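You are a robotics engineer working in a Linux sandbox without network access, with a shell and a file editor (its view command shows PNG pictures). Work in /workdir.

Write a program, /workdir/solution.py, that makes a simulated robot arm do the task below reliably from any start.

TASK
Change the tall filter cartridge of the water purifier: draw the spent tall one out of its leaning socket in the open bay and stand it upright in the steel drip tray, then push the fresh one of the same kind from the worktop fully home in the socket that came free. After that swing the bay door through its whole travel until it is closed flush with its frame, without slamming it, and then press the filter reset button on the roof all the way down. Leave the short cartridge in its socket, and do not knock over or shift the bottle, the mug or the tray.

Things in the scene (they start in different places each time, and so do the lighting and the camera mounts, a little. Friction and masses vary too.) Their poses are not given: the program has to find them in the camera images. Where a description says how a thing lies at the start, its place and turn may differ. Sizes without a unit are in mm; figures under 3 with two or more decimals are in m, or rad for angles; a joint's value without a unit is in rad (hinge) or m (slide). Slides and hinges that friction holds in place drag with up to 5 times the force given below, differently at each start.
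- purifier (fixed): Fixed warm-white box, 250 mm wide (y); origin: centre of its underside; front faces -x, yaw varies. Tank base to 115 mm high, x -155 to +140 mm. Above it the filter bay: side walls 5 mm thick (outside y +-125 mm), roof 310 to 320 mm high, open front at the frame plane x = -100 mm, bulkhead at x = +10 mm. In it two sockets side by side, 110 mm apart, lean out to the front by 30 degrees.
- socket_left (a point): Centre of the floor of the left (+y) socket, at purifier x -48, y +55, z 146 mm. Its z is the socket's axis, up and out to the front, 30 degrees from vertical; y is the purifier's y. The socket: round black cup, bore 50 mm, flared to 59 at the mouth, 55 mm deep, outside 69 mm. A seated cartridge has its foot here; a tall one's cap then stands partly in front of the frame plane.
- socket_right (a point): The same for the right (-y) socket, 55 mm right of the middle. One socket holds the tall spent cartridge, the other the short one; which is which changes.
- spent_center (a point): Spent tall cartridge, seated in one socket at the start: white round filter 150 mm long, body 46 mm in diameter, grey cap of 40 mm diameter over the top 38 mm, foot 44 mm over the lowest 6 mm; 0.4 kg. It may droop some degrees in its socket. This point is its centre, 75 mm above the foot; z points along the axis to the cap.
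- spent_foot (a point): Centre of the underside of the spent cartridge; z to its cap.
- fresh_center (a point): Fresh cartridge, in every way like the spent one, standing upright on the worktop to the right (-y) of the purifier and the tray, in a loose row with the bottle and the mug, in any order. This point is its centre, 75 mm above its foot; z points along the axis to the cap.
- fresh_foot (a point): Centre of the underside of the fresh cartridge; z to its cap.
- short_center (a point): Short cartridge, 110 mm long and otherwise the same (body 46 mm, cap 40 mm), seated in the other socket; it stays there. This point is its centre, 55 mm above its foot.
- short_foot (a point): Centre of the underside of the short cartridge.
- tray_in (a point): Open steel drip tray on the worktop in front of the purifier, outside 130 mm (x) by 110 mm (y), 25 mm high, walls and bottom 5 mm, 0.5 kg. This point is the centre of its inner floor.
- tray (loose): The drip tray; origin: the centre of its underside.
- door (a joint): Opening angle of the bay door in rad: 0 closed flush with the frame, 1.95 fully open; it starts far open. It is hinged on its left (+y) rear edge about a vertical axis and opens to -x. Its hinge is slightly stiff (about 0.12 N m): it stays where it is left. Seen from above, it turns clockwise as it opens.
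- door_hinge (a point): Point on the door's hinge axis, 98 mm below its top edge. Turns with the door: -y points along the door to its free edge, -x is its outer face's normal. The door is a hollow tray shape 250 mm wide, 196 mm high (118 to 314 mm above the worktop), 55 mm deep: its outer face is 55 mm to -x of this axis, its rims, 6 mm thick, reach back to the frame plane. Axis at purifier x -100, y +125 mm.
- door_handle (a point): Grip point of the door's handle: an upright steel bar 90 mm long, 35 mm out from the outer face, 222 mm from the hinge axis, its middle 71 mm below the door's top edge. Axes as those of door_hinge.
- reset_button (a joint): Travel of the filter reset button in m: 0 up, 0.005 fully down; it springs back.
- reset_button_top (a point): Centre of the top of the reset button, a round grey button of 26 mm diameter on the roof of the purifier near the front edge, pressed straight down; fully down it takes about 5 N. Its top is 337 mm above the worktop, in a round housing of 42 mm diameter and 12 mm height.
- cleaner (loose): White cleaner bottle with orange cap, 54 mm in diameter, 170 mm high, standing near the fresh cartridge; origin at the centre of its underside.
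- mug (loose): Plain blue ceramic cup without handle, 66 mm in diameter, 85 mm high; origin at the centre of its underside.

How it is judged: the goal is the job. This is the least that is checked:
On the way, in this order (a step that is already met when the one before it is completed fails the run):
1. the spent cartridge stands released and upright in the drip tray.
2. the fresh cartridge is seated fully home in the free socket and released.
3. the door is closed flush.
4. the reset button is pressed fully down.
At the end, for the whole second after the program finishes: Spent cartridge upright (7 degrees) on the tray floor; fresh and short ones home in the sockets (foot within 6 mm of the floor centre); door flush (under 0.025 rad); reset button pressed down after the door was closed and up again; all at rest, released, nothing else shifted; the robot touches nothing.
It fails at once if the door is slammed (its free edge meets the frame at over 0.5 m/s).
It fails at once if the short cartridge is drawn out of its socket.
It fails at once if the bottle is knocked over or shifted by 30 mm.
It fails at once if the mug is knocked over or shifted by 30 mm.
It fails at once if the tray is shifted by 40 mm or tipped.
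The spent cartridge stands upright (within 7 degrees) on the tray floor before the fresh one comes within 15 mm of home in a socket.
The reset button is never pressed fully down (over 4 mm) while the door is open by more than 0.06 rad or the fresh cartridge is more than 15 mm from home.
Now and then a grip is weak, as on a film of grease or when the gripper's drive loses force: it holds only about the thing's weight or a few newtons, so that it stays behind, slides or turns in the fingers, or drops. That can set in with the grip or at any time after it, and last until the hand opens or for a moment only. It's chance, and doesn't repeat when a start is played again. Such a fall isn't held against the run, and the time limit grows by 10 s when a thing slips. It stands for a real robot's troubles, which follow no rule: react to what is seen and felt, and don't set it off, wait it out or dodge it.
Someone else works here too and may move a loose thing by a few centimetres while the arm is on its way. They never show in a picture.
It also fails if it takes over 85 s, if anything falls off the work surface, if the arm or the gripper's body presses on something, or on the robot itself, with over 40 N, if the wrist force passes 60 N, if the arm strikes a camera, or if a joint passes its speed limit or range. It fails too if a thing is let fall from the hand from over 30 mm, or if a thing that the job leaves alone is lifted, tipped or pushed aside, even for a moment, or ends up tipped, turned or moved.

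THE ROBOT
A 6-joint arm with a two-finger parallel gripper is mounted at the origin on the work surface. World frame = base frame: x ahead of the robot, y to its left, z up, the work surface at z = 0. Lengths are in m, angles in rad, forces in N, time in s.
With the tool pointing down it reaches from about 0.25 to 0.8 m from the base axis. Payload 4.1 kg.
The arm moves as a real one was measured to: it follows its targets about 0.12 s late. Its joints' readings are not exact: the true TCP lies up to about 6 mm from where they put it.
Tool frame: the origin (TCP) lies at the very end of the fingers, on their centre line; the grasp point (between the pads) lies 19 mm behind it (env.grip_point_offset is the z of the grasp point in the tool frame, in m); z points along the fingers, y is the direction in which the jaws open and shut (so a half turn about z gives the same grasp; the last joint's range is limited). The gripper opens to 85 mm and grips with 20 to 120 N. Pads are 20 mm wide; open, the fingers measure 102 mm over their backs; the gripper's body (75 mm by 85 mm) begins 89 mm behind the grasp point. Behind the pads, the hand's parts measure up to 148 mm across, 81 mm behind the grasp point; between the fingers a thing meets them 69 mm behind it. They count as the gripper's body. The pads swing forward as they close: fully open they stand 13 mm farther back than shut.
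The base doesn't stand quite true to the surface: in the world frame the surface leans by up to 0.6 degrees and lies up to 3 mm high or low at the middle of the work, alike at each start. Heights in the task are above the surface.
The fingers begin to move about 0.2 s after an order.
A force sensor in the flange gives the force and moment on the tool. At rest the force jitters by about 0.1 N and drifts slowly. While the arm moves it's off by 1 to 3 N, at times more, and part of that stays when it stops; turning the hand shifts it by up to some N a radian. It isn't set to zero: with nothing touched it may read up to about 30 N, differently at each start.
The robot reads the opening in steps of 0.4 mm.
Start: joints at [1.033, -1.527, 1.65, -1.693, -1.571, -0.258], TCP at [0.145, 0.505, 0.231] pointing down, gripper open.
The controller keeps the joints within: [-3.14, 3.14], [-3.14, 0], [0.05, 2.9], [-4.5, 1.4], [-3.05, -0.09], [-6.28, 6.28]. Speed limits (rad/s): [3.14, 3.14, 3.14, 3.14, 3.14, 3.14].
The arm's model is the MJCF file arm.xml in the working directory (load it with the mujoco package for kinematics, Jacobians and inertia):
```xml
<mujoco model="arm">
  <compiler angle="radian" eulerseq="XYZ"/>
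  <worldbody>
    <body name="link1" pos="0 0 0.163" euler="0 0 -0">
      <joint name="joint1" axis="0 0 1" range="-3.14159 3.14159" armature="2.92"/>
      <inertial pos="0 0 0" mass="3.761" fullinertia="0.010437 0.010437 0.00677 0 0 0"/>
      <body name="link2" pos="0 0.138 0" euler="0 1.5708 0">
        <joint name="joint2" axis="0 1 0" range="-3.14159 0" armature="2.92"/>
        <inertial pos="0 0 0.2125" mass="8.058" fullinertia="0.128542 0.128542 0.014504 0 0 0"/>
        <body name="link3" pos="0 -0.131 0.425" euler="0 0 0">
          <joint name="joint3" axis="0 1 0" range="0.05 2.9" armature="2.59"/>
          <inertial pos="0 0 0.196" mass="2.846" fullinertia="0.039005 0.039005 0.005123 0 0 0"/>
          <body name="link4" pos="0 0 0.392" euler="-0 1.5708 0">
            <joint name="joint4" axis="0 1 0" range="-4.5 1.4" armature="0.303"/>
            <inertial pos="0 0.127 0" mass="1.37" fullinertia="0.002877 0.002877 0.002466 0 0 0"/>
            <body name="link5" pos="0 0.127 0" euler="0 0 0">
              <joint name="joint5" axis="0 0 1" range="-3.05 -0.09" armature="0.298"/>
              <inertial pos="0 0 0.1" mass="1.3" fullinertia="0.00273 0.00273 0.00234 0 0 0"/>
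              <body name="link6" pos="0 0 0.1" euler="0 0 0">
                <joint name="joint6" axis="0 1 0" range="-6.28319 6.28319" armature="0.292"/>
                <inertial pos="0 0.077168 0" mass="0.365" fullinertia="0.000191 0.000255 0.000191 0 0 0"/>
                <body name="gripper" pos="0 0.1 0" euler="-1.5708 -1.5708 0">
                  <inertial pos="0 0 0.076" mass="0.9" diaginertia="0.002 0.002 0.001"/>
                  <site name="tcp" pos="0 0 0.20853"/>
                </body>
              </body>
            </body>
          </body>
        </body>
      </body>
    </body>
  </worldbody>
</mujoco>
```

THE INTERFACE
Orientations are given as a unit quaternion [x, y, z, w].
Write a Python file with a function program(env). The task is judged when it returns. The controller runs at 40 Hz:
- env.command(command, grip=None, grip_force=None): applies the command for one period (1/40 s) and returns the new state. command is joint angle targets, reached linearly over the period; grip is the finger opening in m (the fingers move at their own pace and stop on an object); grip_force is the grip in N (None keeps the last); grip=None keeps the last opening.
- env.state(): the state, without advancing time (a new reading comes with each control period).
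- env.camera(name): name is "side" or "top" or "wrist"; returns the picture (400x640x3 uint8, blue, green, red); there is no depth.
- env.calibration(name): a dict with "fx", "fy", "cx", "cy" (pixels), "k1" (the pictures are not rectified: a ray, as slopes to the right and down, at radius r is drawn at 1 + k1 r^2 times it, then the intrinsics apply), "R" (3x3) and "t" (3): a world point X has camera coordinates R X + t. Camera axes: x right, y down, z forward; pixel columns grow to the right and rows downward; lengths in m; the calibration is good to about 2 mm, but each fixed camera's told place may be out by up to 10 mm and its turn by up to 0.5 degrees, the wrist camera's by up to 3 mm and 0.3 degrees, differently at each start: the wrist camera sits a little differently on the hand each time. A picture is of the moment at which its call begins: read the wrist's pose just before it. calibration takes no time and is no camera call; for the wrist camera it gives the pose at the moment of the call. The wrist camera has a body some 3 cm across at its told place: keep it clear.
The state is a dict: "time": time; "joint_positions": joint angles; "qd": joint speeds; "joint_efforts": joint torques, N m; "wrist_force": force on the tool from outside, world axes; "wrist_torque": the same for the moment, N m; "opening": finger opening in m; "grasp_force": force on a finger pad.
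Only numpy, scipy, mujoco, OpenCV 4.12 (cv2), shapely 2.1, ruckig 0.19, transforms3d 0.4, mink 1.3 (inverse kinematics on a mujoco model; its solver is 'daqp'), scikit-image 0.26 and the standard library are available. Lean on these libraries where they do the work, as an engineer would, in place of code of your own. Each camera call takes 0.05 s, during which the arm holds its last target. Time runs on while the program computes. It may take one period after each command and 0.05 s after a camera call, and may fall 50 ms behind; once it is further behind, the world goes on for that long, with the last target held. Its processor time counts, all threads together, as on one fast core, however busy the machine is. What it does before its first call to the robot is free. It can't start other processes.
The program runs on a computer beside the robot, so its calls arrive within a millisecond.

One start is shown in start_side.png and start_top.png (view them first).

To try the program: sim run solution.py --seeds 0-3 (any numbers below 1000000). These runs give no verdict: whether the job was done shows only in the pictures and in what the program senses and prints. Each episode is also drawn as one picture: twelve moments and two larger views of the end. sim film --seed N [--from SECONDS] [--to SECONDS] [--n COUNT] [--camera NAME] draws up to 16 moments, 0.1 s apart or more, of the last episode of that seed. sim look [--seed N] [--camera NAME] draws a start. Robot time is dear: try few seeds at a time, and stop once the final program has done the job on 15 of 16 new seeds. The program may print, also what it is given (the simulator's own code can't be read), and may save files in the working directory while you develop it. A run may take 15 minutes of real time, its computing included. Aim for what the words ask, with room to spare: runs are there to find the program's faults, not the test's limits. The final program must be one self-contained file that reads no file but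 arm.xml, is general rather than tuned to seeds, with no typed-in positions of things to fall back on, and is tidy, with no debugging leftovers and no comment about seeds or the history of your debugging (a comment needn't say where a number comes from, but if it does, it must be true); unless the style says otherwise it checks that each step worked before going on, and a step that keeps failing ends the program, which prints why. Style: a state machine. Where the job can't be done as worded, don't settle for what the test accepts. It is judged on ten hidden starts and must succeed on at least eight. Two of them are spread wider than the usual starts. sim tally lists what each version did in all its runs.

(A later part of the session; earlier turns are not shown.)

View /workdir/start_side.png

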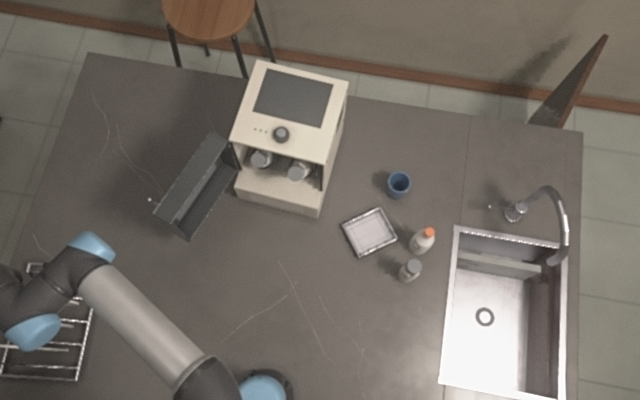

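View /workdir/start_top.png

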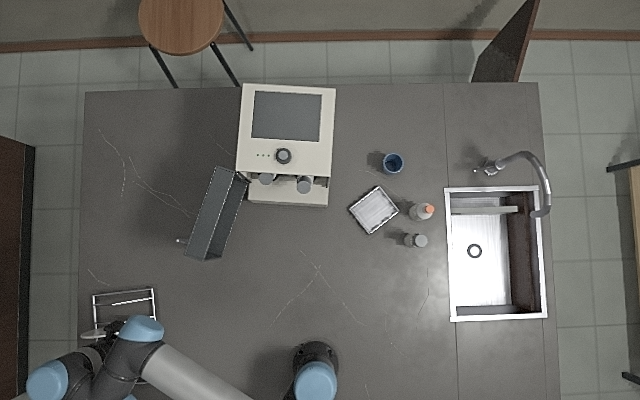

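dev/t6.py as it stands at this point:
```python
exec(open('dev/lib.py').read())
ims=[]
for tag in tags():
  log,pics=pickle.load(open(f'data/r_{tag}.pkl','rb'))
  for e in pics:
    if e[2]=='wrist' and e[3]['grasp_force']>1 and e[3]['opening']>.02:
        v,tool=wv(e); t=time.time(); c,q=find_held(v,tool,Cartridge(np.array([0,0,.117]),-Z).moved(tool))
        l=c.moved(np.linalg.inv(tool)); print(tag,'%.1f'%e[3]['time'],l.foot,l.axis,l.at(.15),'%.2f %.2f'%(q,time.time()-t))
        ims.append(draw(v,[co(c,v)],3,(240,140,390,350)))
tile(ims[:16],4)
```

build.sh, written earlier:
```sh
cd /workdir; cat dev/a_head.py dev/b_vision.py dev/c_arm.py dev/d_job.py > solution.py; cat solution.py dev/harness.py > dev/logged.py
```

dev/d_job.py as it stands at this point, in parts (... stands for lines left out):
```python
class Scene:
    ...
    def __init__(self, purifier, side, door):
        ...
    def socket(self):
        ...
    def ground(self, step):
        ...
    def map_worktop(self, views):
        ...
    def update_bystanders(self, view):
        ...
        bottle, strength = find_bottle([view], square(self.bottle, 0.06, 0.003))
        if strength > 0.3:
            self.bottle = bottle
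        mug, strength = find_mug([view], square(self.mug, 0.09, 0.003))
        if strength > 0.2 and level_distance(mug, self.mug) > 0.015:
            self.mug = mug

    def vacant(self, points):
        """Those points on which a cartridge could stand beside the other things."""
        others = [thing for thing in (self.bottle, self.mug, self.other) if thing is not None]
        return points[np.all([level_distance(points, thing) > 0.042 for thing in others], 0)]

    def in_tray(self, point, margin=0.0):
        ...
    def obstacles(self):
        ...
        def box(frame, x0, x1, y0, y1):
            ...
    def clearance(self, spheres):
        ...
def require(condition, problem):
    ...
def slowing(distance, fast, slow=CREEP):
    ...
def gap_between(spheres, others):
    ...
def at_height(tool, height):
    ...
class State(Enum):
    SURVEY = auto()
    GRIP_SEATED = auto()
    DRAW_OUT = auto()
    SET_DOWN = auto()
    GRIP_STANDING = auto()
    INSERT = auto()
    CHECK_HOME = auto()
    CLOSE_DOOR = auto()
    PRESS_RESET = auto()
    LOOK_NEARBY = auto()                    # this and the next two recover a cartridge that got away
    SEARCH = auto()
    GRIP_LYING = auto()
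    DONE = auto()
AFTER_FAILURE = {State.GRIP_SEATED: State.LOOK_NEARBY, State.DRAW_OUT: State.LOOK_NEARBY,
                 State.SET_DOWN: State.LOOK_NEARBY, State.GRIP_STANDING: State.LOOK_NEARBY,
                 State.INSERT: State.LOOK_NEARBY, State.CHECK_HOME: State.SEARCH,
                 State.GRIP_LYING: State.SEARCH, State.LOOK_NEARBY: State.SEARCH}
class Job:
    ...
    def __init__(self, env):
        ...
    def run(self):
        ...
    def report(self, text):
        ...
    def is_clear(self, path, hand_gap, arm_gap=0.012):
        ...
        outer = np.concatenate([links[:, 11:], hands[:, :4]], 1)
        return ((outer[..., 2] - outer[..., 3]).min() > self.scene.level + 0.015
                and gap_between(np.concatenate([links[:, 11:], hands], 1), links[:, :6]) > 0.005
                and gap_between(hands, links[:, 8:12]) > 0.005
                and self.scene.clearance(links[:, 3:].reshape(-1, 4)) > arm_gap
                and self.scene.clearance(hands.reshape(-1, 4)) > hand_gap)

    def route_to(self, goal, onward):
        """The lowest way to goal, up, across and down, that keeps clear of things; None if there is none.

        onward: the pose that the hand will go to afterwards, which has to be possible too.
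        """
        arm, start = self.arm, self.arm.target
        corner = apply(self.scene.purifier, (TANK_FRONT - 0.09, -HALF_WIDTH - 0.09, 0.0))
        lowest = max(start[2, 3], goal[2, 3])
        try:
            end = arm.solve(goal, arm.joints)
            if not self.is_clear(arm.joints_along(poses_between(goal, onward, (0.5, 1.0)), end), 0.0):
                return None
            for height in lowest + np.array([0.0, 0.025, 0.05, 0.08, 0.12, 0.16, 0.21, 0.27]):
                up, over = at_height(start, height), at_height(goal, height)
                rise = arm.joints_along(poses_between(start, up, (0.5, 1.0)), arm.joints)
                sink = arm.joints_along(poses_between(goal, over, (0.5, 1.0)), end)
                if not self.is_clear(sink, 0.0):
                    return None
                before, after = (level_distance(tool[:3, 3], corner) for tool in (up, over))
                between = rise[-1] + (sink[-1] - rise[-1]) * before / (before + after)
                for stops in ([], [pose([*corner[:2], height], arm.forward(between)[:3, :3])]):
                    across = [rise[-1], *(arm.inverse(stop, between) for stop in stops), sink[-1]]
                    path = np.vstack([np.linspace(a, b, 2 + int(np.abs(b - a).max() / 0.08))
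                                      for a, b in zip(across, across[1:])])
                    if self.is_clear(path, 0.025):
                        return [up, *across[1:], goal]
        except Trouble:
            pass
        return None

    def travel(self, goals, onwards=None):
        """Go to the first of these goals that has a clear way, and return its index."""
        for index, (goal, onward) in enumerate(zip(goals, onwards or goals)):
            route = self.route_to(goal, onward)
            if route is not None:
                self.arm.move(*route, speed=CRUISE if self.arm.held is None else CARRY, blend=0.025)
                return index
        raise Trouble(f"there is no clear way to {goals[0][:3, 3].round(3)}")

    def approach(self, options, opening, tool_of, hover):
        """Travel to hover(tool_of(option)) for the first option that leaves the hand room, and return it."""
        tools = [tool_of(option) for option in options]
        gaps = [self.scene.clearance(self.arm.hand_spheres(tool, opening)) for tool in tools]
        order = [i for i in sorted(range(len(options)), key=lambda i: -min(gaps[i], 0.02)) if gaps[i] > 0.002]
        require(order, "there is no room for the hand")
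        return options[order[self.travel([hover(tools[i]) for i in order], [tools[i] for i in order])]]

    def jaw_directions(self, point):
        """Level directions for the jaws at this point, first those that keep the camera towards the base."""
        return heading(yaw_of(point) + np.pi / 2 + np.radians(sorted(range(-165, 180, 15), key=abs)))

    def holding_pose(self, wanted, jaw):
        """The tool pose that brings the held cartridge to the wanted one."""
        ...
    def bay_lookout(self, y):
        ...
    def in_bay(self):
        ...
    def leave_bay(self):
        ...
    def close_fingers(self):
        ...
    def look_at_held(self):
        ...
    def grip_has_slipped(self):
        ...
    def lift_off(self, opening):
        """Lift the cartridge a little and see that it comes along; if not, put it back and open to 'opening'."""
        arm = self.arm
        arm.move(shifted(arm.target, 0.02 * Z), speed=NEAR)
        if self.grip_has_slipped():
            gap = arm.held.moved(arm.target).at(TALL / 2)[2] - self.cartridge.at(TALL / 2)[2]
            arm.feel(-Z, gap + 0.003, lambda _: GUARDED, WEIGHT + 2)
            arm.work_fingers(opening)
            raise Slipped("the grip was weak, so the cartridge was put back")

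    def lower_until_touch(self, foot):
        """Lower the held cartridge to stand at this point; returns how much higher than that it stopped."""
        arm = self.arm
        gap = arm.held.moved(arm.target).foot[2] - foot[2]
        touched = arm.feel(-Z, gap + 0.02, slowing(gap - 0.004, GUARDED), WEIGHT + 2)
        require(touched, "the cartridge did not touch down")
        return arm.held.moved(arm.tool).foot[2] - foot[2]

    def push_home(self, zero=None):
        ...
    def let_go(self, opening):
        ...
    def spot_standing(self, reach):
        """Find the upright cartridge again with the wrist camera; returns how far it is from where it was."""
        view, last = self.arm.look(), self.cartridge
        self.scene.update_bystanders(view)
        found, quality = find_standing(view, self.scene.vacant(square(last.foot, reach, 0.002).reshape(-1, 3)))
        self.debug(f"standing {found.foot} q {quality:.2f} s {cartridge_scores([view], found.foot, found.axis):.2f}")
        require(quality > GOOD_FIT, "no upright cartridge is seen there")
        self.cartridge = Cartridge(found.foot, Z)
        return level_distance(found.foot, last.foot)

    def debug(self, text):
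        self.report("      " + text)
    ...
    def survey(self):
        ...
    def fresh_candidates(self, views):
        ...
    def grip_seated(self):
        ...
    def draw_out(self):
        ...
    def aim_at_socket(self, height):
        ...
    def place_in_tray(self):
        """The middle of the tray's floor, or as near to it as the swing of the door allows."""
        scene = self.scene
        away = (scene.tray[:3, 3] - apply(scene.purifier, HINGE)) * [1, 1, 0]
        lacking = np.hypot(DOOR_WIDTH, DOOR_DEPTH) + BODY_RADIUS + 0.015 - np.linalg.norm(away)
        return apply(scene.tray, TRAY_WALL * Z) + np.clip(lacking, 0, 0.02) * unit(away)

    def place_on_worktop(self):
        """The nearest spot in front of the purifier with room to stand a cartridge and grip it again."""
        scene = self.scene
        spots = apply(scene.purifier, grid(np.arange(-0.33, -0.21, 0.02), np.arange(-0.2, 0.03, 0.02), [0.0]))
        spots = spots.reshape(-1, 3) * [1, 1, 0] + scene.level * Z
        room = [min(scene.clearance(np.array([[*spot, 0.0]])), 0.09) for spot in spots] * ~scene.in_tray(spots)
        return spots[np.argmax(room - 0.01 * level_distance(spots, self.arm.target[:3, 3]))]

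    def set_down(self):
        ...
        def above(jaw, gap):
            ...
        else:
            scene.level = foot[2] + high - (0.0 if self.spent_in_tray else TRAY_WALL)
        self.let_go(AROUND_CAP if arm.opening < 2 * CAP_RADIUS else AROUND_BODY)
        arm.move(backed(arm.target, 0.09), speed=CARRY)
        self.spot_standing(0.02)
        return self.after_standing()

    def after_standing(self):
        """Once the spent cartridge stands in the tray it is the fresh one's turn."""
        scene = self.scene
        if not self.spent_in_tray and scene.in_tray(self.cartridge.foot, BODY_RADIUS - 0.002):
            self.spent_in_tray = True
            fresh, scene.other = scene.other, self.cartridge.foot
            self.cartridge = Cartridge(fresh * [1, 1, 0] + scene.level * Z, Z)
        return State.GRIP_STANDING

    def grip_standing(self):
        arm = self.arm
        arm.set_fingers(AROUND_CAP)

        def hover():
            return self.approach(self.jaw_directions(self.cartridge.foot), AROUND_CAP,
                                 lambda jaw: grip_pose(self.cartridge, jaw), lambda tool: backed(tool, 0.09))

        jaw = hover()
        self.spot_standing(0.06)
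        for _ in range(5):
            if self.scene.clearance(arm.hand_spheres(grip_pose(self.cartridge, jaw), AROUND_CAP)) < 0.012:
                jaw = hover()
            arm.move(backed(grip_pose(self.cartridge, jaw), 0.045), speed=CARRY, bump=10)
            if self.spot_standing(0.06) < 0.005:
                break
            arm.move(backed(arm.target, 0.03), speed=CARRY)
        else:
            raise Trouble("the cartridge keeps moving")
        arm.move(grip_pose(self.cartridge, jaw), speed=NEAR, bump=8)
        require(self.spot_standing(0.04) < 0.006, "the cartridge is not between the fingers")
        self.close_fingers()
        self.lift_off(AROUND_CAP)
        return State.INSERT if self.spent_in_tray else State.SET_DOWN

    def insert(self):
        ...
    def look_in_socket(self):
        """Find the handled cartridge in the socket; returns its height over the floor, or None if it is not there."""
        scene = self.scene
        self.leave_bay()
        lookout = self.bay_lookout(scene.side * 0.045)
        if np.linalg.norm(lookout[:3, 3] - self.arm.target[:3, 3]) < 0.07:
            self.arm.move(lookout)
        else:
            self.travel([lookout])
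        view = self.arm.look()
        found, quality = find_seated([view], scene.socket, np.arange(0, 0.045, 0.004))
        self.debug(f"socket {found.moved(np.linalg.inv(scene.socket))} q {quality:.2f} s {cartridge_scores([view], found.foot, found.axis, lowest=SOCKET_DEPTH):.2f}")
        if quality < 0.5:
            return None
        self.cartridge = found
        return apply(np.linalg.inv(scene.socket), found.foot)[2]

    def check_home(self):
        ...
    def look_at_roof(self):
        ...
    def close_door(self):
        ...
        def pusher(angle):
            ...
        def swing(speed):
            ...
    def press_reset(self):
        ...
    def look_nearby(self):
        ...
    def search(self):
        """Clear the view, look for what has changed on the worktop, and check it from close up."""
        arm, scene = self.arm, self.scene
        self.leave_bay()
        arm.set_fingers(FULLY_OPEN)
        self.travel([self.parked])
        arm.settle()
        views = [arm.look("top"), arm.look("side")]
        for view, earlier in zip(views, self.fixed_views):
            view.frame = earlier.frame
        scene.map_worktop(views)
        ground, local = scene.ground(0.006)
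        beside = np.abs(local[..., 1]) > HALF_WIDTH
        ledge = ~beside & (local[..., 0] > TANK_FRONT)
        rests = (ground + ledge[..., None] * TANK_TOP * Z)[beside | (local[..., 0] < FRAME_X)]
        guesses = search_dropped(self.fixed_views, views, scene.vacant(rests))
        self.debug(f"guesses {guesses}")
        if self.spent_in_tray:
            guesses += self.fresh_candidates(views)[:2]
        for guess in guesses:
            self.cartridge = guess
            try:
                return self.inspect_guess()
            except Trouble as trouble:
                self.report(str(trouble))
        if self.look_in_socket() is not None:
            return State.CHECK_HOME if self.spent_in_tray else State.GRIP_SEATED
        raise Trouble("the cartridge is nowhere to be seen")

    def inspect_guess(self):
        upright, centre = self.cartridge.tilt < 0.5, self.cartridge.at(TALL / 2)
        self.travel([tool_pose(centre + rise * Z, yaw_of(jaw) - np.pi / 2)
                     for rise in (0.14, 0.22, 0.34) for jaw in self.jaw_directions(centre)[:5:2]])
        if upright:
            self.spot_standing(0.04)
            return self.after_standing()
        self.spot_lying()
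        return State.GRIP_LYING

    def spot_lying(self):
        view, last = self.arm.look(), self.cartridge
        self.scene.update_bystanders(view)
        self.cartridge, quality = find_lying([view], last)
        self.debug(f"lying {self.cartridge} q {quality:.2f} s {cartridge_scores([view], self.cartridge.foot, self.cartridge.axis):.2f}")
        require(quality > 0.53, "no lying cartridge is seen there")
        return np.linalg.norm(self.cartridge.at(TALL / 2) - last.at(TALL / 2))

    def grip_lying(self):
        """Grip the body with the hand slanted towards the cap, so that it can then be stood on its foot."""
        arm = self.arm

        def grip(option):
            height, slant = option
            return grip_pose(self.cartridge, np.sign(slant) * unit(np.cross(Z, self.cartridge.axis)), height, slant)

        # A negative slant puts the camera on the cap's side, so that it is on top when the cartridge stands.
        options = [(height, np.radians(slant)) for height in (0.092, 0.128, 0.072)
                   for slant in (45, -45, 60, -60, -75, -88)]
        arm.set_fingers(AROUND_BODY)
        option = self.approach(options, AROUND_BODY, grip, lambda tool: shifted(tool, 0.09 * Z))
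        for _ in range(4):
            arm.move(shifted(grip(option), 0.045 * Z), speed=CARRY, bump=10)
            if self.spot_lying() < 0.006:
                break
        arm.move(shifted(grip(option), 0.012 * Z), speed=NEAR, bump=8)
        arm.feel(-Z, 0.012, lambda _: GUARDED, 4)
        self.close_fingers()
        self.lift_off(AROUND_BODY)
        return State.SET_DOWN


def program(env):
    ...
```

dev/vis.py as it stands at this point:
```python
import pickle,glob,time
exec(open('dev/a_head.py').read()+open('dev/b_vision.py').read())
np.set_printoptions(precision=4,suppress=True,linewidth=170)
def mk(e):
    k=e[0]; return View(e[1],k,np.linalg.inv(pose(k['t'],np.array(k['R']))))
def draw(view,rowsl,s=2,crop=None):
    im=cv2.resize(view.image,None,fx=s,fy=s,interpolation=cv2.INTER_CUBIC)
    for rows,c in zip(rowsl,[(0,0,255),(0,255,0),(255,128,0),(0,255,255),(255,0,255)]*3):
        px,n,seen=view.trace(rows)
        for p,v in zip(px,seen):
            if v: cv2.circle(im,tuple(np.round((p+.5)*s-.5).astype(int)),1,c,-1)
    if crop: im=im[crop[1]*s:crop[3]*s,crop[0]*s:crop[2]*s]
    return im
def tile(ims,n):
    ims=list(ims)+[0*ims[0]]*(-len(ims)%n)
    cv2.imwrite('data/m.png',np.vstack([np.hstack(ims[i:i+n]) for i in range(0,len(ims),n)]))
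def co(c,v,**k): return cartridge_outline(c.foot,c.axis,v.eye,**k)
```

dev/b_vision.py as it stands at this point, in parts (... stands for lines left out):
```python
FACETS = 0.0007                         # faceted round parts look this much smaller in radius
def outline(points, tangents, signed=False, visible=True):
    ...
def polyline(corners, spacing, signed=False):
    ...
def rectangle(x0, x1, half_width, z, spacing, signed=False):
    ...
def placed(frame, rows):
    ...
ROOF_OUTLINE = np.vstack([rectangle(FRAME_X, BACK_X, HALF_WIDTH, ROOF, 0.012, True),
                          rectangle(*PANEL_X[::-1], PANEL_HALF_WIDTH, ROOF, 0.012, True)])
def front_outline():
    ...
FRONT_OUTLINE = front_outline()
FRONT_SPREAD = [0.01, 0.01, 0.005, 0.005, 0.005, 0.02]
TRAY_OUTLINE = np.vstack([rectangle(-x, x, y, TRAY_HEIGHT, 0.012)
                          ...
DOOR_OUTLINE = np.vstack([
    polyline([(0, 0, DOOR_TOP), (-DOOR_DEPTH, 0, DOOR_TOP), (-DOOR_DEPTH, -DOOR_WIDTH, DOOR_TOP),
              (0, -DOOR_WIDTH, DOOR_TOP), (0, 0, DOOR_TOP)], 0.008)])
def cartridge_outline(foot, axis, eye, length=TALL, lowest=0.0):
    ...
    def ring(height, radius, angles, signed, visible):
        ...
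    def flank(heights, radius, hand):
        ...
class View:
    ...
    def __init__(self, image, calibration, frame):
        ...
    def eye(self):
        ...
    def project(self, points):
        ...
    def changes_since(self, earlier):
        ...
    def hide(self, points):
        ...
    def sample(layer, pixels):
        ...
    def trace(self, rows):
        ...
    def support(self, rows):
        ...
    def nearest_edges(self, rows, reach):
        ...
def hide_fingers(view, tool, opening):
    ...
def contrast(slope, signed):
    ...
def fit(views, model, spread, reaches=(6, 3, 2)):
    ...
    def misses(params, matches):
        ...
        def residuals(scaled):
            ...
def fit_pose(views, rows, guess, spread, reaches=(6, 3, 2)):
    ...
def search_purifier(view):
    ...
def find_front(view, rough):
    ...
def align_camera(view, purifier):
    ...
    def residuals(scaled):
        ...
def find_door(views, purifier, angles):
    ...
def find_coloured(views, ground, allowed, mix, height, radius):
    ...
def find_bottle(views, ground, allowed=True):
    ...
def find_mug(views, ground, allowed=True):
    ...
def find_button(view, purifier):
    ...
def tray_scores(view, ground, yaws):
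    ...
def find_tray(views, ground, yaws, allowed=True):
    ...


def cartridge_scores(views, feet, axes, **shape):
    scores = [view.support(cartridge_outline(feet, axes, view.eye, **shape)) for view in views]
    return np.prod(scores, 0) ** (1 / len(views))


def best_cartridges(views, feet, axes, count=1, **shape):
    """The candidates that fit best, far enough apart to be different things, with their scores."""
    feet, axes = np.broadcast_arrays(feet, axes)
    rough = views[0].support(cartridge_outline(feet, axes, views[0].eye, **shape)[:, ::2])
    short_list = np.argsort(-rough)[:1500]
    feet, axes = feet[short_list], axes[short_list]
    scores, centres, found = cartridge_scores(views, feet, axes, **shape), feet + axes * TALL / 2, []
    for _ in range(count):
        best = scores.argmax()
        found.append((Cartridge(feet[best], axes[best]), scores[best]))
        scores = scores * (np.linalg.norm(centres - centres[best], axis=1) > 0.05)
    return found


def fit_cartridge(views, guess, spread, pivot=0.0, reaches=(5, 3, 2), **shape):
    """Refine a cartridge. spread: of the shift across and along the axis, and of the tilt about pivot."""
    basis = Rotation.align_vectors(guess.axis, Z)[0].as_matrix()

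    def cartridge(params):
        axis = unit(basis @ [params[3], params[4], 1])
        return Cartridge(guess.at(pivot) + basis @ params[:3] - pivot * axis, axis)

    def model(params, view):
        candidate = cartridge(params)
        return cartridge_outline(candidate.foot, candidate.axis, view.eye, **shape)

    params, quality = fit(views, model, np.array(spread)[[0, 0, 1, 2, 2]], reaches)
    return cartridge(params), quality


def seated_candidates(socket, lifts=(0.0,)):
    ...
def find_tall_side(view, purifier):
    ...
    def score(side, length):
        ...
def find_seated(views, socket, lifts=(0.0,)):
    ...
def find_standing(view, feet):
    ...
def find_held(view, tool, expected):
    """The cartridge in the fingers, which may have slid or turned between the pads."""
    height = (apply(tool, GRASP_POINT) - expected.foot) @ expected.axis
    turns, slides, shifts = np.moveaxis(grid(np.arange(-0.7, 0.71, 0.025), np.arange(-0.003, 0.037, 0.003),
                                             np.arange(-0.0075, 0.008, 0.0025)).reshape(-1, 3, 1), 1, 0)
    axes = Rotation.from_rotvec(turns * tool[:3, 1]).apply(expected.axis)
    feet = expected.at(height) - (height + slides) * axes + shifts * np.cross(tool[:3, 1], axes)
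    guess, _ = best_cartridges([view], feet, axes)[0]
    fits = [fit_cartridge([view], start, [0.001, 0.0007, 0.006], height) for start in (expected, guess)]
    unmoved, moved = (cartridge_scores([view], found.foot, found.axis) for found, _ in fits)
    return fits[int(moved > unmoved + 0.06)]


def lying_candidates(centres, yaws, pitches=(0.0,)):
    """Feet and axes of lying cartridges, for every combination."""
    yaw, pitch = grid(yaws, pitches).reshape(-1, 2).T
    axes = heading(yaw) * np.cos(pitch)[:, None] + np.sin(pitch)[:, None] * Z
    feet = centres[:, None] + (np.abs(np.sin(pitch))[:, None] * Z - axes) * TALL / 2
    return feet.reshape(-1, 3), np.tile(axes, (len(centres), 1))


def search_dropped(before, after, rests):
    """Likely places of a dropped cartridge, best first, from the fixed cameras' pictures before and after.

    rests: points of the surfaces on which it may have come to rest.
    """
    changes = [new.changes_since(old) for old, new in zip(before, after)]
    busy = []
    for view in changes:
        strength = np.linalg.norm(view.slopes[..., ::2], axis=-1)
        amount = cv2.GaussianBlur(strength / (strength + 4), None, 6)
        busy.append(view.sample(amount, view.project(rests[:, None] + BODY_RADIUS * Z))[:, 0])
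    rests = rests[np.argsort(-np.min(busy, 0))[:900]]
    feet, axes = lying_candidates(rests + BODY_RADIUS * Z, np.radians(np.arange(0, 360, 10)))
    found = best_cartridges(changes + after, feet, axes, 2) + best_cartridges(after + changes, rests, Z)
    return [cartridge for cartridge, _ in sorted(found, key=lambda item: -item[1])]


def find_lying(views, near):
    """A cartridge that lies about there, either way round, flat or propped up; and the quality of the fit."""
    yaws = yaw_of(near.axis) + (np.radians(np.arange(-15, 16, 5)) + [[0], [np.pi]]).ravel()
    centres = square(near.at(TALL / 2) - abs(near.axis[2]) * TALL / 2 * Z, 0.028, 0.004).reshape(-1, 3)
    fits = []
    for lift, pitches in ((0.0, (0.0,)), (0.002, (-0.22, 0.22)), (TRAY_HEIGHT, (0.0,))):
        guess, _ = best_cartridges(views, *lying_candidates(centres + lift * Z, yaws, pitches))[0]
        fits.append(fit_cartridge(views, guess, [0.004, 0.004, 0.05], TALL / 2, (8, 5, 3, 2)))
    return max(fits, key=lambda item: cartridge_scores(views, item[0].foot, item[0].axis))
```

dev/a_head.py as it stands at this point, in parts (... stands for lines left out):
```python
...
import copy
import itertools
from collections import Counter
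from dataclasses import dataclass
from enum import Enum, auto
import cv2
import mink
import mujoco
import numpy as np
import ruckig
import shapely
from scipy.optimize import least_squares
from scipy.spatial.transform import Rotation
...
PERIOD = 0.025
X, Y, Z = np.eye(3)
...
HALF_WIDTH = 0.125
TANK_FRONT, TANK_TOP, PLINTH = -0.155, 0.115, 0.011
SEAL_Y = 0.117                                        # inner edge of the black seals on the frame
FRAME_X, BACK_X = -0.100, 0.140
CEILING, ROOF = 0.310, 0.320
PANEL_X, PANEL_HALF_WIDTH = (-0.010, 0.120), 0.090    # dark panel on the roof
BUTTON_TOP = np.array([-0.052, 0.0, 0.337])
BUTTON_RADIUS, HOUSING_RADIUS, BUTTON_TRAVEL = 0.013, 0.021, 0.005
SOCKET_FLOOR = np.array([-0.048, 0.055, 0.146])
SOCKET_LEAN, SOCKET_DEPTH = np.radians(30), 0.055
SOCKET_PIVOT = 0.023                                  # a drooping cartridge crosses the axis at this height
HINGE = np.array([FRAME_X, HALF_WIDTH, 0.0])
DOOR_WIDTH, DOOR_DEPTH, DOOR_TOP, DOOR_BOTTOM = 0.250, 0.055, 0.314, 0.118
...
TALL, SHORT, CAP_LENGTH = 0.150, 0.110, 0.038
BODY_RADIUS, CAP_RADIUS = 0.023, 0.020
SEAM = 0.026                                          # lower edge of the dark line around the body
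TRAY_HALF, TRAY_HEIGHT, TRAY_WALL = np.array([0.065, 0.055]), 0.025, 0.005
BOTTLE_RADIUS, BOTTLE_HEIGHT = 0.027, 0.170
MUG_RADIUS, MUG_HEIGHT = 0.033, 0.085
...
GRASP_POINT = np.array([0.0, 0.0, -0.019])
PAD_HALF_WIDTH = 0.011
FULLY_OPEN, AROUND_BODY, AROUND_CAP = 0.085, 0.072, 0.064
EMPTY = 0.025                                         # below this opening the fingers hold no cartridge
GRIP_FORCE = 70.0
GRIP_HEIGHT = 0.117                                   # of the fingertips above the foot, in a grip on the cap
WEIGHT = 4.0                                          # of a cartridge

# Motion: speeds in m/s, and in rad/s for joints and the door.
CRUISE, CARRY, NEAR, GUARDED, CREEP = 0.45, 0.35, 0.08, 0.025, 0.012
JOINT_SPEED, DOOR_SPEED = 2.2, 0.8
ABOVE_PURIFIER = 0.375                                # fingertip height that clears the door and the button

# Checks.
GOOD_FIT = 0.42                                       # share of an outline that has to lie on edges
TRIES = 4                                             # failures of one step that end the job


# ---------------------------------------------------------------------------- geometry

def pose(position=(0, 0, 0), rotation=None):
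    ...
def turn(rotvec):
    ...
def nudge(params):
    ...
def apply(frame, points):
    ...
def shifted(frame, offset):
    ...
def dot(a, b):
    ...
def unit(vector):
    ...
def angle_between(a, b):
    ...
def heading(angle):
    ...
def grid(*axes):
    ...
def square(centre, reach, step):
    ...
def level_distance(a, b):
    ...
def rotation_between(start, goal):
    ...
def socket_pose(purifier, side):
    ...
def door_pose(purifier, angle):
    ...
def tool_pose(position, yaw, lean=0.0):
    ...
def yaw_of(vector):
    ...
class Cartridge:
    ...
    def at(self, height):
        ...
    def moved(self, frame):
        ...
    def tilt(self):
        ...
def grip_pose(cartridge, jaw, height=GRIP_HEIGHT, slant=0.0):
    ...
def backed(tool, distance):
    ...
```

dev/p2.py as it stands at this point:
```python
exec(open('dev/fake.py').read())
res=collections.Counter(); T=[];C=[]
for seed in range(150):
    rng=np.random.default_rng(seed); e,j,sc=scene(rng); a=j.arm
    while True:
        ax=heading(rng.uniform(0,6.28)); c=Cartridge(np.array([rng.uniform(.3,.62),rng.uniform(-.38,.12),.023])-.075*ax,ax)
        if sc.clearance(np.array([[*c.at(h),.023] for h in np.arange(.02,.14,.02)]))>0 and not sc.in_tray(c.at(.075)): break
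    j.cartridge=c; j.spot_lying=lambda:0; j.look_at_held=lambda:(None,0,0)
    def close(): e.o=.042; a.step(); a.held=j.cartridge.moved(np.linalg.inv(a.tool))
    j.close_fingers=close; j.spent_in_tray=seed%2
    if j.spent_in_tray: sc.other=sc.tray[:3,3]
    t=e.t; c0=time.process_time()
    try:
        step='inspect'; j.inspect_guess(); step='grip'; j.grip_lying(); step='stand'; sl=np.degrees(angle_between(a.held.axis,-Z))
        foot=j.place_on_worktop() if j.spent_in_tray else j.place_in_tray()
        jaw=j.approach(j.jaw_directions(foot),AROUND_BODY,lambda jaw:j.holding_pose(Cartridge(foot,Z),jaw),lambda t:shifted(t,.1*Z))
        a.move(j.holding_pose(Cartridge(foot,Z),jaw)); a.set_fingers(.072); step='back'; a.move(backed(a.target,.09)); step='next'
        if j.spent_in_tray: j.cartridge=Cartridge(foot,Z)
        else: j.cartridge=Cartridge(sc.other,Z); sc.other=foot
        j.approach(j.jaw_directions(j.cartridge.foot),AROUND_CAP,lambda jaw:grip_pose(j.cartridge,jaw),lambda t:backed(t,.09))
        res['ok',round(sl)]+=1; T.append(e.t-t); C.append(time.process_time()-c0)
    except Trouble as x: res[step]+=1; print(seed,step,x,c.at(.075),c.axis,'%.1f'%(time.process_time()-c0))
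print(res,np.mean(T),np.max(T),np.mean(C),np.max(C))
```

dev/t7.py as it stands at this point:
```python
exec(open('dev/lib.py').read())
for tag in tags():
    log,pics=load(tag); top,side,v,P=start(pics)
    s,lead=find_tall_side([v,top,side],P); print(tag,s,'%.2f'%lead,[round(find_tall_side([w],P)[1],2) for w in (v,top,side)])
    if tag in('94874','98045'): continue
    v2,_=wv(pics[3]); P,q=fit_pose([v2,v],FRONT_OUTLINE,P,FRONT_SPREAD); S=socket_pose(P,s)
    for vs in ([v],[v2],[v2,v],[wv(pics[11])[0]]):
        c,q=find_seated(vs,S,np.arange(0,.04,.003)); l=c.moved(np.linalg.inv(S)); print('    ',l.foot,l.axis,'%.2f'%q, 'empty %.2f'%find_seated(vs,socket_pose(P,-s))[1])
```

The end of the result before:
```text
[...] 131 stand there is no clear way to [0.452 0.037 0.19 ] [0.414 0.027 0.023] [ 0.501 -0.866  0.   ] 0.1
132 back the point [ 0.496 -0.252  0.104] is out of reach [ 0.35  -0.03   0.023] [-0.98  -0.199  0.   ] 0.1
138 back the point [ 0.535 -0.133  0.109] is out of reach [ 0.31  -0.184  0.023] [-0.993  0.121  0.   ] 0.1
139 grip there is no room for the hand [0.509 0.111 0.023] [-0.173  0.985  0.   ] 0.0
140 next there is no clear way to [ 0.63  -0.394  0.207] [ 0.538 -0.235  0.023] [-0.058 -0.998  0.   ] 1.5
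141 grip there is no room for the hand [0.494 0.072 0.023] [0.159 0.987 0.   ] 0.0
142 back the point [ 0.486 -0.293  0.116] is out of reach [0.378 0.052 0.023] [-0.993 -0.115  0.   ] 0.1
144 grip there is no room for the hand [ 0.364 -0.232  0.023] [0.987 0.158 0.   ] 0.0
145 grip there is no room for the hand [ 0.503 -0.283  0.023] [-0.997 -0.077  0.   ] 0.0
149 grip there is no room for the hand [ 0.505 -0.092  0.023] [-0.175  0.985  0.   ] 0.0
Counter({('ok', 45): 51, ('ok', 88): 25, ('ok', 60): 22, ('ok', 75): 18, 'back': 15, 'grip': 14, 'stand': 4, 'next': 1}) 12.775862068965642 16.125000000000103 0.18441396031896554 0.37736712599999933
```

```bash
cd /workdir; python - <<'E'
s=open('dev/d_job.py').read()
def rep(a,b,n=1):
    global s
    assert s.count(a)>=1,a
    s=s.replace(a,b)
def between(a,b,new):
    global s
    i=s.index(a); j=s.index(b,i); s=s[:i]+new+s[j:]
rep("def route_to(self, goal, onward):","def route_to(self, goal, *onward):")
rep("onward: the pose that the hand will go to afterwards, which has to be possible too.","onward: the poses that the hand will go through afterwards, which have to be possible too.")
rep("arm.joints_along(poses_between(goal, onward, (0.5, 1.0)), end), 0.0)","arm.joints_along(onward, end), 0.0)")
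between("    def travel(","    def jaw_directions(",'''    def travel(self, *plans):
        """Each plan is a goal and the poses after it. Go to the first goal that works, and return its index."""
        for index, plan in enumerate(plans):
            route = self.route_to(*plan)
            if route is not None:
                self.arm.move(*route, speed=CRUISE if self.arm.held is None else CARRY, blend=0.025)
                return index
        raise Trouble(f"there is no clear way to {plans[0][0][:3, 3].round(3)}")

    def approach(self, options, opening, plan_of):
        """Travel by the plan of the first option that leaves the hand room at its second pose; return the option."""
        plans = [plan_of(option) for option in options]
        gaps = [self.scene.clearance(self.arm.hand_spheres(plan[1], opening)) for plan in plans]
        order = [i for i in sorted(range(len(plans)), key=lambda i: -min(gaps[i], 0.02)) if gaps[i] > 0.002]
        require(order, "there is no room for the hand")
        return options[order[self.travel(*(plans[i] for i in order))]]

''')
between("    def place_on_worktop(","    def after_standing(",'''    def places_on_worktop(self):
        """Spots in front of the purifier with room to stand a cartridge and grip it again, the best first."""
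        scene = self.scene
        spots = apply(scene.purifier, grid(np.arange(-0.31, -0.19, 0.035), np.arange(-0.26, 0.03, 0.04), [0.0]))
        spots = spots.reshape(-1, 3) * [1, 1, 0] + scene.level * Z
        spots = spots[~scene.in_tray(spots)]
        room = np.array([min(scene.clearance(np.array([[*spot, 0.0]])), 0.07) for spot in spots])
        return spots[np.argsort(0.01 * level_distance(spots, self.arm.target[:3, 3]) - room)[:6]]

    def set_down(self):
        """Stand the held cartridge upright: the spent one in the tray, the fresh one on the worktop."""
        arm, scene = self.arm, self.scene

        def plan(option):
            standing = self.holding_pose(Cartridge(option[0], Z), option[1])
            return shifted(standing, 0.1 * Z), standing, backed(standing, 0.09)

        self.leave_bay()
        places = self.places_on_worktop() if self.spent_in_tray else [self.place_in_tray()]
        options = [(place, jaw) for place in places for jaw in self.jaw_directions(place)]
        foot, jaw = self.approach(options, AROUND_BODY, plan)
        for _ in range(4):
            view, _, turned = self.look_at_held()
            last = foot
            if not self.spent_in_tray:
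                scene.update_bystanders(view)
                require(scene.update_tray(view), "the tray is not seen under the hand")
                self.debug(f"tray {scene.tray[:3, 3]}")
                foot = self.place_in_tray()
            low = arm.held.moved(arm.target).foot[2] < foot[2] + 0.05
            if low and level_distance(foot, last) < 0.012 and turned < 0.05:
                break
            arm.move(self.holding_pose(Cartridge(foot + 0.034 * Z, Z), jaw), speed=CARRY)
        high = self.lower_until_touch(foot)
        self.debug(f"touch {high:.4f}")
        if high < 0.014:
            scene.level = foot[2] + high - (0.0 if self.spent_in_tray else TRAY_WALL)
        else:
            _, slide, _ = self.look_at_held()
            require(high - slide < 0.012, "the cartridge came down on something")
        self.let_go(AROUND_CAP if angle_between(arm.held.axis, -Z) < 0.5 else AROUND_BODY)
        arm.move(backed(arm.target, 0.09), speed=CARRY)
        self.spot_standing(0.02)
        return self.after_standing()

''')
rep('''    def vacant(self''','''    def update_tray(self, view):
        """Follow the tray in a wrist picture; returns whether it is seen."""
        tray, quality = find_tray([view], square(self.tray[:3, 3], 0.07, 0.002), np.radians(np.arange(0, 180, 4)))
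        if quality > 0.3:
            self.tray = tray
        return quality > 0.3

    def vacant(self''')
rep('''        self.cartridge = Cartridge(found.foot, Z)
''','''        self.cartridge = Cartridge(found.foot, Z)
        if not self.spent_in_tray and self.scene.in_tray(found.foot, -0.02):
            view.hide(cartridge_outline(found.foot, Z, view.eye)[:, :3])
            self.scene.update_tray(view)
''')
between("        def hover():","        jaw = hover()",'''        def plan(jaw):
            return backed(grip_pose(self.cartridge, jaw), 0.09), grip_pose(self.cartridge, jaw)

''')
rep("jaw = hover()","jaw = self.approach(self.jaw_directions(self.cartridge.foot), AROUND_CAP, plan)")
rep("self.travel([tool_pose(centre + rise * Z, yaw_of(jaw) - np.pi / 2)\n                     for rise in (0.14, 0.22, 0.34) for jaw in self.jaw_directions(centre)[:5:2]])","self.travel(*([tool_pose(centre + rise * Z, yaw_of(centre) + swing)]\n                      for rise in (0.14, 0.22, 0.34) for swing in (0.0, 0.8, -0.8)))")
rep("self.approach(options, AROUND_BODY, grip, lambda tool: shifted(tool, 0.09 * Z))","self.approach(options, AROUND_BODY, lambda option: (shifted(grip(option), 0.09 * Z), grip(option)))")
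rep("WEIGHT + 2","WEIGHT + 1")
rep(' s {cartridge_scores([view], found.foot, found.axis):.2f}','')
rep(' s {cartridge_scores([view], found.foot, found.axis, lowest=SOCKET_DEPTH):.2f}','')
rep(' s {cartridge_scores([view], self.cartridge.foot, self.cartridge.axis):.2f}','')
rep("if quality < 0.5:","if quality < GOOD_FIT + 0.04:")
rep("quality > 0.53, ","quality > GOOD_FIT + 0.07, ")
rep('''        self.debug(f"guesses {guesses}")
''','''        self.debug(f"guesses {guesses}")
        guesses = [guess for guess, score in guesses if score > 0.2]
''')
open('dev/d_job.py','w').write(s)
s=open('dev/b_vision.py').read()
rep("    return cartridge(params), quality\n","    found = cartridge(params)\n    return found, (quality + cartridge_scores(views, found.foot, found.axis, **shape)) / 2\n")
rep("    return max(fits, key=lambda item: cartridge_scores(views, item[0].foot, item[0].axis))","    return max(fits, key=lambda item: item[1])")
rep('''    unmoved, moved = (cartridge_scores([view], found.foot, found.axis) for found, _ in fits)
    return fits[int(moved > unmoved + 0.06)]''','''    return fits[int(fits[1][1] > fits[0][1] + 0.07)]''')
rep("    return [cartridge for cartridge, _ in sorted(found, key=lambda item: -item[1])]","    return sorted(found, key=lambda item: -item[1])")
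open('dev/b_vision.py','w').write(s)
s=open('dev/a_head.py').read(); rep("GOOD_FIT = 0.42 ","GOOD_FIT = 0.44 "); open('dev/a_head.py','w').write(s)
s=open('dev/p2.py').read()
between("        foot=j.place_on_worktop()","        a.move(j.holding",'''        places=j.places_on_worktop() if j.spent_in_tray else [j.place_in_tray()]
        def plan(o):
            st=j.holding_pose(Cartridge(o[0],Z),o[1]); return shifted(st,.1*Z),st,backed(st,.09)
        foot,jaw=j.approach([(p,w) for p in places for w in j.jaw_directions(p)],AROUND_BODY,plan)
''')
rep("lambda jaw:grip_pose(j.cartridge,jaw),lambda t:backed(t,.09))","lambda jaw:(backed(grip_pose(j.cartridge,jaw),.09),grip_pose(j.cartridge,jaw)))")
open('dev/p2.py','w').write(s)
E
sh dev/build.sh; python dev/p2.py | grep -v "no room"; python dev/t6.py | awk '{print}' | cut -c1-120
```

```text
11 next there is no clear way to [ 0.449 -0.121  0.207] [ 0.515 -0.124  0.023] [ 0.234 -0.972  0.   ] 0.3
71 next there is no clear way to [ 0.415 -0.131  0.207] [ 0.603 -0.299  0.023] [-0.277  0.961  0.   ] 0.4
76 stand there is no clear way to [ 0.443 -0.098  0.177] [ 0.537 -0.194  0.023] [-0.848 -0.531  0.   ] 0.1
84 stand there is no clear way to [ 0.487 -0.242  0.177] [0.488 0.068 0.023] [ 0.995 -0.104  0.   ] 0.1
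101 next there is no clear way to [ 0.427 -0.087  0.207] [ 0.523 -0.341  0.023] [-0.352  0.936  0.   ] 0.3
125 stand there is no clear way to [0.458 0.021 0.228] [ 0.486 -0.04   0.023] [ 0.312 -0.95   0.   ] 0.4
138 stand there is no clear way to [ 0.494 -0.13   0.195] [ 0.31  -0.184  0.023] [-0.993  0.121  0.   ] 0.1
140 stand there is no clear way to [ 0.373 -0.285  0.177] [ 0.538 -0.235  0.023] [-0.058 -0.998  0.   ] 0.1
Counter({('ok', 45): 51, ('ok', 60): 27, ('ok', 88): 27, ('ok', 75): 23, 'grip': 14, 'stand': 5, 'next': 3}) 12.681250000000125 15.475000000000142 0.20169245662499996 0.35839165200000167
03440 8.8 [ 0.0086 -0.0001  0.1169] [-0.0253 -0.0018 -0.9997] [ 0.0048 -0.0004 -0.0331] 0.62 0.19
03440 11.8 [ 0.0068 -0.0001  0.1225] [-0.0526  0.0013 -0.9986] [-0.0011  0.0001 -0.0273] 0.63 0.18
03440 13.0 [-0.0347 -0.0004  0.1157] [ 0.2491  0.0037 -0.9685] [ 0.0027  0.0002 -0.0296] 0.54 0.17
03440 20.4 [-0.     -0.0001  0.1174] [ 0.0041  0.0011 -1.    ] [ 0.0006  0.0001 -0.0326] 0.70 0.16
03440 23.9 [ 0.0014 -0.0004  0.1171] [-0.0023  0.0006 -1.    ] [ 0.001  -0.0003 -0.0329] 0.63 0.13
58498 8.6 [0.0004 0.0003 0.1169] [-0.0001  0.0013 -1.    ] [ 0.0003  0.0005 -0.0331] 0.68 0.17
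58498 11.2 [-0.0004  0.0006  0.117 ] [ 0.0022 -0.0008 -1.    ] [-0.      0.0005 -0.033 ] 0.66 0.14
58498 19.4 [-0.      0.0001  0.1168] [-0.0019 -0.0001 -1.    ] [-0.0003  0.     -0.0332] 0.69 0.13
58498 22.9 [0.0007 0.0003 0.1167] [-0.0054 -0.002  -1.    ] [-0.0002  0.     -0.0333] 0.65 0.14
77971 9.0 [0.0027 0.0004 0.1169] [-0.0093  0.0009 -1.    ] [ 0.0013  0.0005 -0.033 ] 0.68 0.15
78330 8.8 [0.0001 0.0003 0.1169] [ 0.0013 -0.0003 -1.    ] [ 0.0003  0.0002 -0.0331] 0.59 0.15
78330 11.7 [-0.0002  0.0005  0.1169] [ 0.0016  0.0008 -1.    ] [-0.      0.0006 -0.0331] 0.59 0.15
78330 19.5 [0.0001 0.0005 0.1172] [ 0.0016  0.0005 -1.    ] [ 0.0004  0.0005 -0.0328] 0.67 0.15
78330 23.2 [0.0009 0.0006 0.1172] [-0.0013  0.0013 -1.    ] [ 0.0007  0.0008 -0.0328] 0.68 0.15
81355 8.5 [-0.0006  0.0007  0.1171] [ 0.0068 -0.0004 -1.    ] [ 0.0004  0.0006 -0.0329] 0.71 0.14
81355 11.0 [-0.0015  0.0007  0.114 ] [ 0.026   0.0003 -0.9997] [ 0.0024  0.0008 -0.0359] 0.69 0.17
81355 19.6 [0.0004 0.0004 0.1171] [ 0.0003  0.0007 -1.    ] [ 0.0004  0.0005 -0.0329] 0.74 0.15
81355 23.5 [0.0009 0.0003 0.117 ] [-0.0046  0.0014 -1.    ] [ 0.0002  0.0005 -0.033 ] 0.77 0.17
94874 9.1 [0.0009 0.0004 0.1171] [-0.0013 -0.0009 -1.    ] [ 0.0008  0.0002 -0.0329] 0.62 0.17
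94874 12.0 [0.0001 0.0006 0.1174] [ 0.0036 -0.0004 -1.    ] [ 0.0007  0.0005 -0.0326] 0.62 0.15
94874 13.1 [-0.0001  0.0006  0.1174] [ 0.0055 -0.0011 -1.    ] [ 0.0007  0.0004 -0.0326] 0.69 0.15
94874 21.3 [-0.0004  0.0001  0.1379] [ 0.0009  0.0005 -1.    ] [-0.0003  0.0001 -0.0121] 0.64 0.17
94874 30.0 [0.0003 0.     0.1173] [ 0.0008  0.0016 -1.    ] [ 0.0004  0.0003 -0.0327] 0.68 0.16
94874 33.5 [ 0.0009 -0.0001  0.1169] [-0.0025  0.002  -1.    ] [ 0.0005  0.0002 -0.0331] 0.63 0.18
97095 8.9 [-0.0012 -0.0009  0.1137] [ 0.0221 -0.0016 -0.9998] [ 0.0021 -0.0011 -0.0362] 0.69 0.16
97095 11.5 [-0.0007 -0.0018  0.1171] [ 0.0056  0.0022 -1.    ] [ 0.0001 -0.0014 -0.0329] 0.54 0.17
97095 19.8 [ 0.0005 -0.0012  0.1171] [ 0.0005  0.0015 -1.    ] [ 0.0006 -0.001  -0.0329] 0.56 0.16
97095 23.4 [ 0.0009 -0.0009  0.1168] [-0.0043 -0.0012 -1.    ] [ 0.0003 -0.0011 -0.0332] 0.68 0.19
98045 9.0 [ 0.0023 -0.0001  0.117 ] [-0.0088  0.0022 -1.    ] [ 0.0009  0.0003 -0.033 ] 0.58 0.18
98045 28.3 [-0.0997  0.0002  0.1176] [ 0.6246 -0.0015 -0.7809] [-0.006  -0.0001  0.0005] 0.36 0.16
98045 33.0 [0.0048 0.     0.1471] [-0.0751 -0.0013 -0.9972] [-0.0064 -0.0002 -0.0024] 0.33 0.17
98045 34.2 [0.0051 0.0001 0.1471] [-0.076  -0.0009 -0.9971] [-0.0063  0.     -0.0025] 0.28 0.18
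```

```bash
cd /workdir; cat > dev/ed.py <<'E'
class F:
    def __init__(f,p): f.p='/workdir/dev/'+p; f.s=open(f.p).read()
    def rep(f,a,b):
        assert a in f.s,a
        f.s=f.s.replace(a,b); return f
    def between(f,a,b,new):
        i=f.s.index(a); j=f.s.index(b,i); f.s=f.s[:i]+new+f.s[j:]; return f
    def __enter__(f): return f
    def __exit__(f,e,*a):
        if e is None: open(f.p,'w').write(f.s)
E
python - <<'E'
exec(open('dev/ed.py').read())
with F('b_vision.py') as f:
    f.between("def best_cartridges(","def fit_cartridge(",'''def best_cartridges(views, feet, axes, count=1, apart=0.06, **shape):
    """The candidates that fit best, with their scores; of any two, the feet or the caps are 'apart'."""
    feet, axes = np.broadcast_arrays(feet, axes)
    rough = views[0].support(cartridge_outline(feet, axes, views[0].eye, **shape)[:, ::2])
    short_list = np.argsort(-rough)[:1500]
    feet, axes = feet[short_list], axes[short_list]
    scores, ends, found = cartridge_scores(views, feet, axes, **shape), np.array([feet, feet + TALL * axes]), []
    for _ in range(count):
        best = scores.argmax()
        found.append((Cartridge(feet[best], axes[best]), scores[best]))
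        scores = scores * (np.linalg.norm(ends - ends[:, best, None], axis=-1).max(0) > apart)
    return found


''')
    f.between("    guess, _ = best_cartridges([view], feet, axes)[0]\n    fits","def lying_candidates",'''    starts = [expected] + [guess for guess, _ in best_cartridges([view], feet, axes, 6, 0.006)]
    unmoved, *others = (fit_cartridge([view], start, [0.001, 0.001, 0.008], height) for start in starts)
    moved = max(others, key=lambda item: item[1])
    return moved if moved[1] > unmoved[1] + 0.1 else unmoved


''')
    f.rep('''        guess, _ = best_cartridges(views, *lying_candidates(centres + lift * Z, yaws, pitches))[0]
        fits.append(fit_cartridge(views, guess, [0.004, 0.004, 0.05], TALL / 2, (8, 5, 3, 2)))''','''        for guess, _ in best_cartridges(views, *lying_candidates(centres + lift * Z, yaws, pitches), 3, 0.012):
            fits.append(fit_cartridge(views, guess, [0.003, 0.004, 0.04], TALL / 2, (8, 5, 3, 2)))''')
E
cat > dev/t10.py <<'E'
exec(open('dev/lib.py').read())
rng=np.random.default_rng(0); errs=[]
for tag in tags():
  log,pics=load(tag)
  for e in pics:
    if e[2]=='wrist' and e[3]['grasp_force']>30 and .02<e[3]['opening']<.038:
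        v,tool=wv(e); true,q=find_held(v,tool,Cartridge(np.array([0,0,.117]),-Z).moved(tool)); l=true.moved(np.linalg.inv(tool)); out=[]
        for sl,tu in ((.012,0),(.025,0),(0,.1),(0,-.3),(.01,.4)):
            R=turn(tu*Y); c=Cartridge(GRASP_POINT+R@(l.foot+sl*l.axis-GRASP_POINT),R@l.axis); t=time.time()
            f,q2=find_held(v,tool,c.moved(tool)); out.append(np.linalg.norm(f.foot-true.foot)*1000)
        errs+=out; print(tag,'%.1f'%e[3]['time'],l.foot,l.axis,'%.2f'%q,np.round(out,1),'%.2f'%(time.time()-t))
print(np.percentile(errs,[50,80,90,95,100]))
E
python dev/t10.py
```

```text
03440 8.8 [ 0.009  -0.0001  0.1197] [-0.0659  0.0021 -0.9978] 0.62 [11.9  0.8  0.3  0.3  0.8] 0.30
03440 11.8 [ 0.0083 -0.0003  0.1138] [-0.0449  0.0025 -0.999 ] 0.68 [3.3 1.9 3.1 4.  4.4] 0.27
03440 13.0 [ 0.0071 -0.0005  0.122 ] [-0.0531  0.0026 -0.9986] 0.64 [ 0.5  1.1  0.5 42.8  1. ] 0.27
03440 20.4 [-0.0001 -0.0001  0.1176] [ 0.0044  0.0009 -1.    ] 0.68 [0.2 0.5 0.1 0.2 1.3] 0.30
03440 23.9 [ 0.0014 -0.0004  0.1173] [-0.0025  0.0007 -1.    ] 0.62 [3.1 2.5 3.  3.3 2.3] 0.29
58498 8.6 [0.0004 0.0003 0.1168] [-0.0003  0.0016 -1.    ] 0.70 [0.3 0.9 0.3 0.2 4.7] 0.30
58498 11.2 [-0.0005  0.0007  0.117 ] [ 0.0029 -0.0009 -1.    ] 0.65 [0.1 2.1 0.1 0.1 2.1] 0.28
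58498 19.4 [0.0001 0.0001 0.1167] [-0.0021 -0.0004 -1.    ] 0.67 [3.6 4.  2.8 3.5 1.5] 0.29
58498 22.9 [0.0008 0.0004 0.1166] [-0.0059 -0.0022 -1.    ] 0.67 [0.2 1.  0.2 0.2 0.9] 0.29
77971 9.0 [0.0026 0.0003 0.117 ] [-0.0099  0.0017 -0.9999] 0.67 [0.2 0.8 0.3 0.2 0.9] 0.29
78330 8.8 [0.0001 0.0003 0.1169] [ 0.0014 -0.0002 -1.    ] 0.59 [ 0.2  0.8 13.5  0.1 13.7] 0.28
78330 11.7 [-0.0002  0.0004  0.1168] [ 0.0018  0.0009 -1.    ] 0.57 [8.6 1.  2.2 2.3 1. ] 0.31
78330 19.5 [0.0001 0.0004 0.1174] [ 0.0018  0.0006 -1.    ] 0.67 [3.  1.8 2.6 3.  1.7] 0.28
78330 23.2 [0.0009 0.0006 0.1174] [-0.0018  0.0013 -1.    ] 0.69 [0.1 1.7 0.  0.2 1.5] 0.29
81355 8.5 [-0.0008  0.0007  0.1169] [ 0.0089 -0.0005 -1.    ] 0.72 [0.4 0.9 0.4 0.3 1. ] 0.31
81355 11.0 [-0.0015  0.0006  0.1174] [ 0.0108  0.0012 -0.9999] 0.65 [0.3 4.1 0.3 0.3 4.1] 0.30
81355 19.6 [0.0003 0.0004 0.1171] [ 0.0002  0.0006 -1.    ] 0.74 [0.  1.6 0.1 0.1 1.5] 0.31
81355 23.5 [0.001  0.0003 0.1171] [-0.0054  0.0014 -1.    ] 0.76 [0.1 9.6 0.1 0.1 9.7] 0.29
94874 9.1 [0.0009 0.0003 0.1172] [-0.0016 -0.0004 -1.    ] 0.61 [11.7  0.8  0.1  6.1  1. ] 0.33
94874 12.0 [-0.      0.0006  0.1175] [ 0.0044 -0.0006 -1.    ] 0.63 [0.1 0.7 0.1 0.2 1.4] 0.28
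94874 13.1 [-0.0002  0.0006  0.1175] [ 0.0063 -0.0011 -1.    ] 0.70 [0.2 1.6 0.3 0.3 1.4] 0.29
94874 30.0 [0.0002 0.     0.1175] [ 0.001   0.0032 -1.    ] 0.68 [0.1 0.6 0.1 0.2 0.7] 0.29
94874 33.5 [ 0.0009 -0.0001  0.117 ] [-0.0028  0.0021 -1.    ] 0.63 [0.1 0.9 0.1 0.1 1. ] 0.28
97095 8.9 [-0.001  -0.0009  0.1169] [ 0.0057  0.0029 -1.    ] 0.60 [15.1  7.   0.2  0.2  7.1] 0.31
97095 11.5 [-0.0011 -0.0017  0.1171] [ 0.0075  0.0032 -1.    ] 0.55 [5.8 4.1 0.6 0.6 4.1] 0.31
97095 19.8 [ 0.0004 -0.0011  0.1172] [ 0.0013  0.001  -1.    ] 0.56 [0.1 4.1 0.2 0.  4.3] 0.31
97095 23.4 [ 0.0011 -0.0008  0.1166] [-0.0048 -0.0025 -1.    ] 0.72 [0.4 1.1 0.5 0.4 1.2] 0.30
98045 9.0 [ 0.0024 -0.0001  0.1172] [-0.0107  0.0028 -0.9999] 0.59 [2.6 1.1 2.6 2.2 1.2] 0.31
[ 0.9102  3.0819  4.4157  9.63   42.8045]
```

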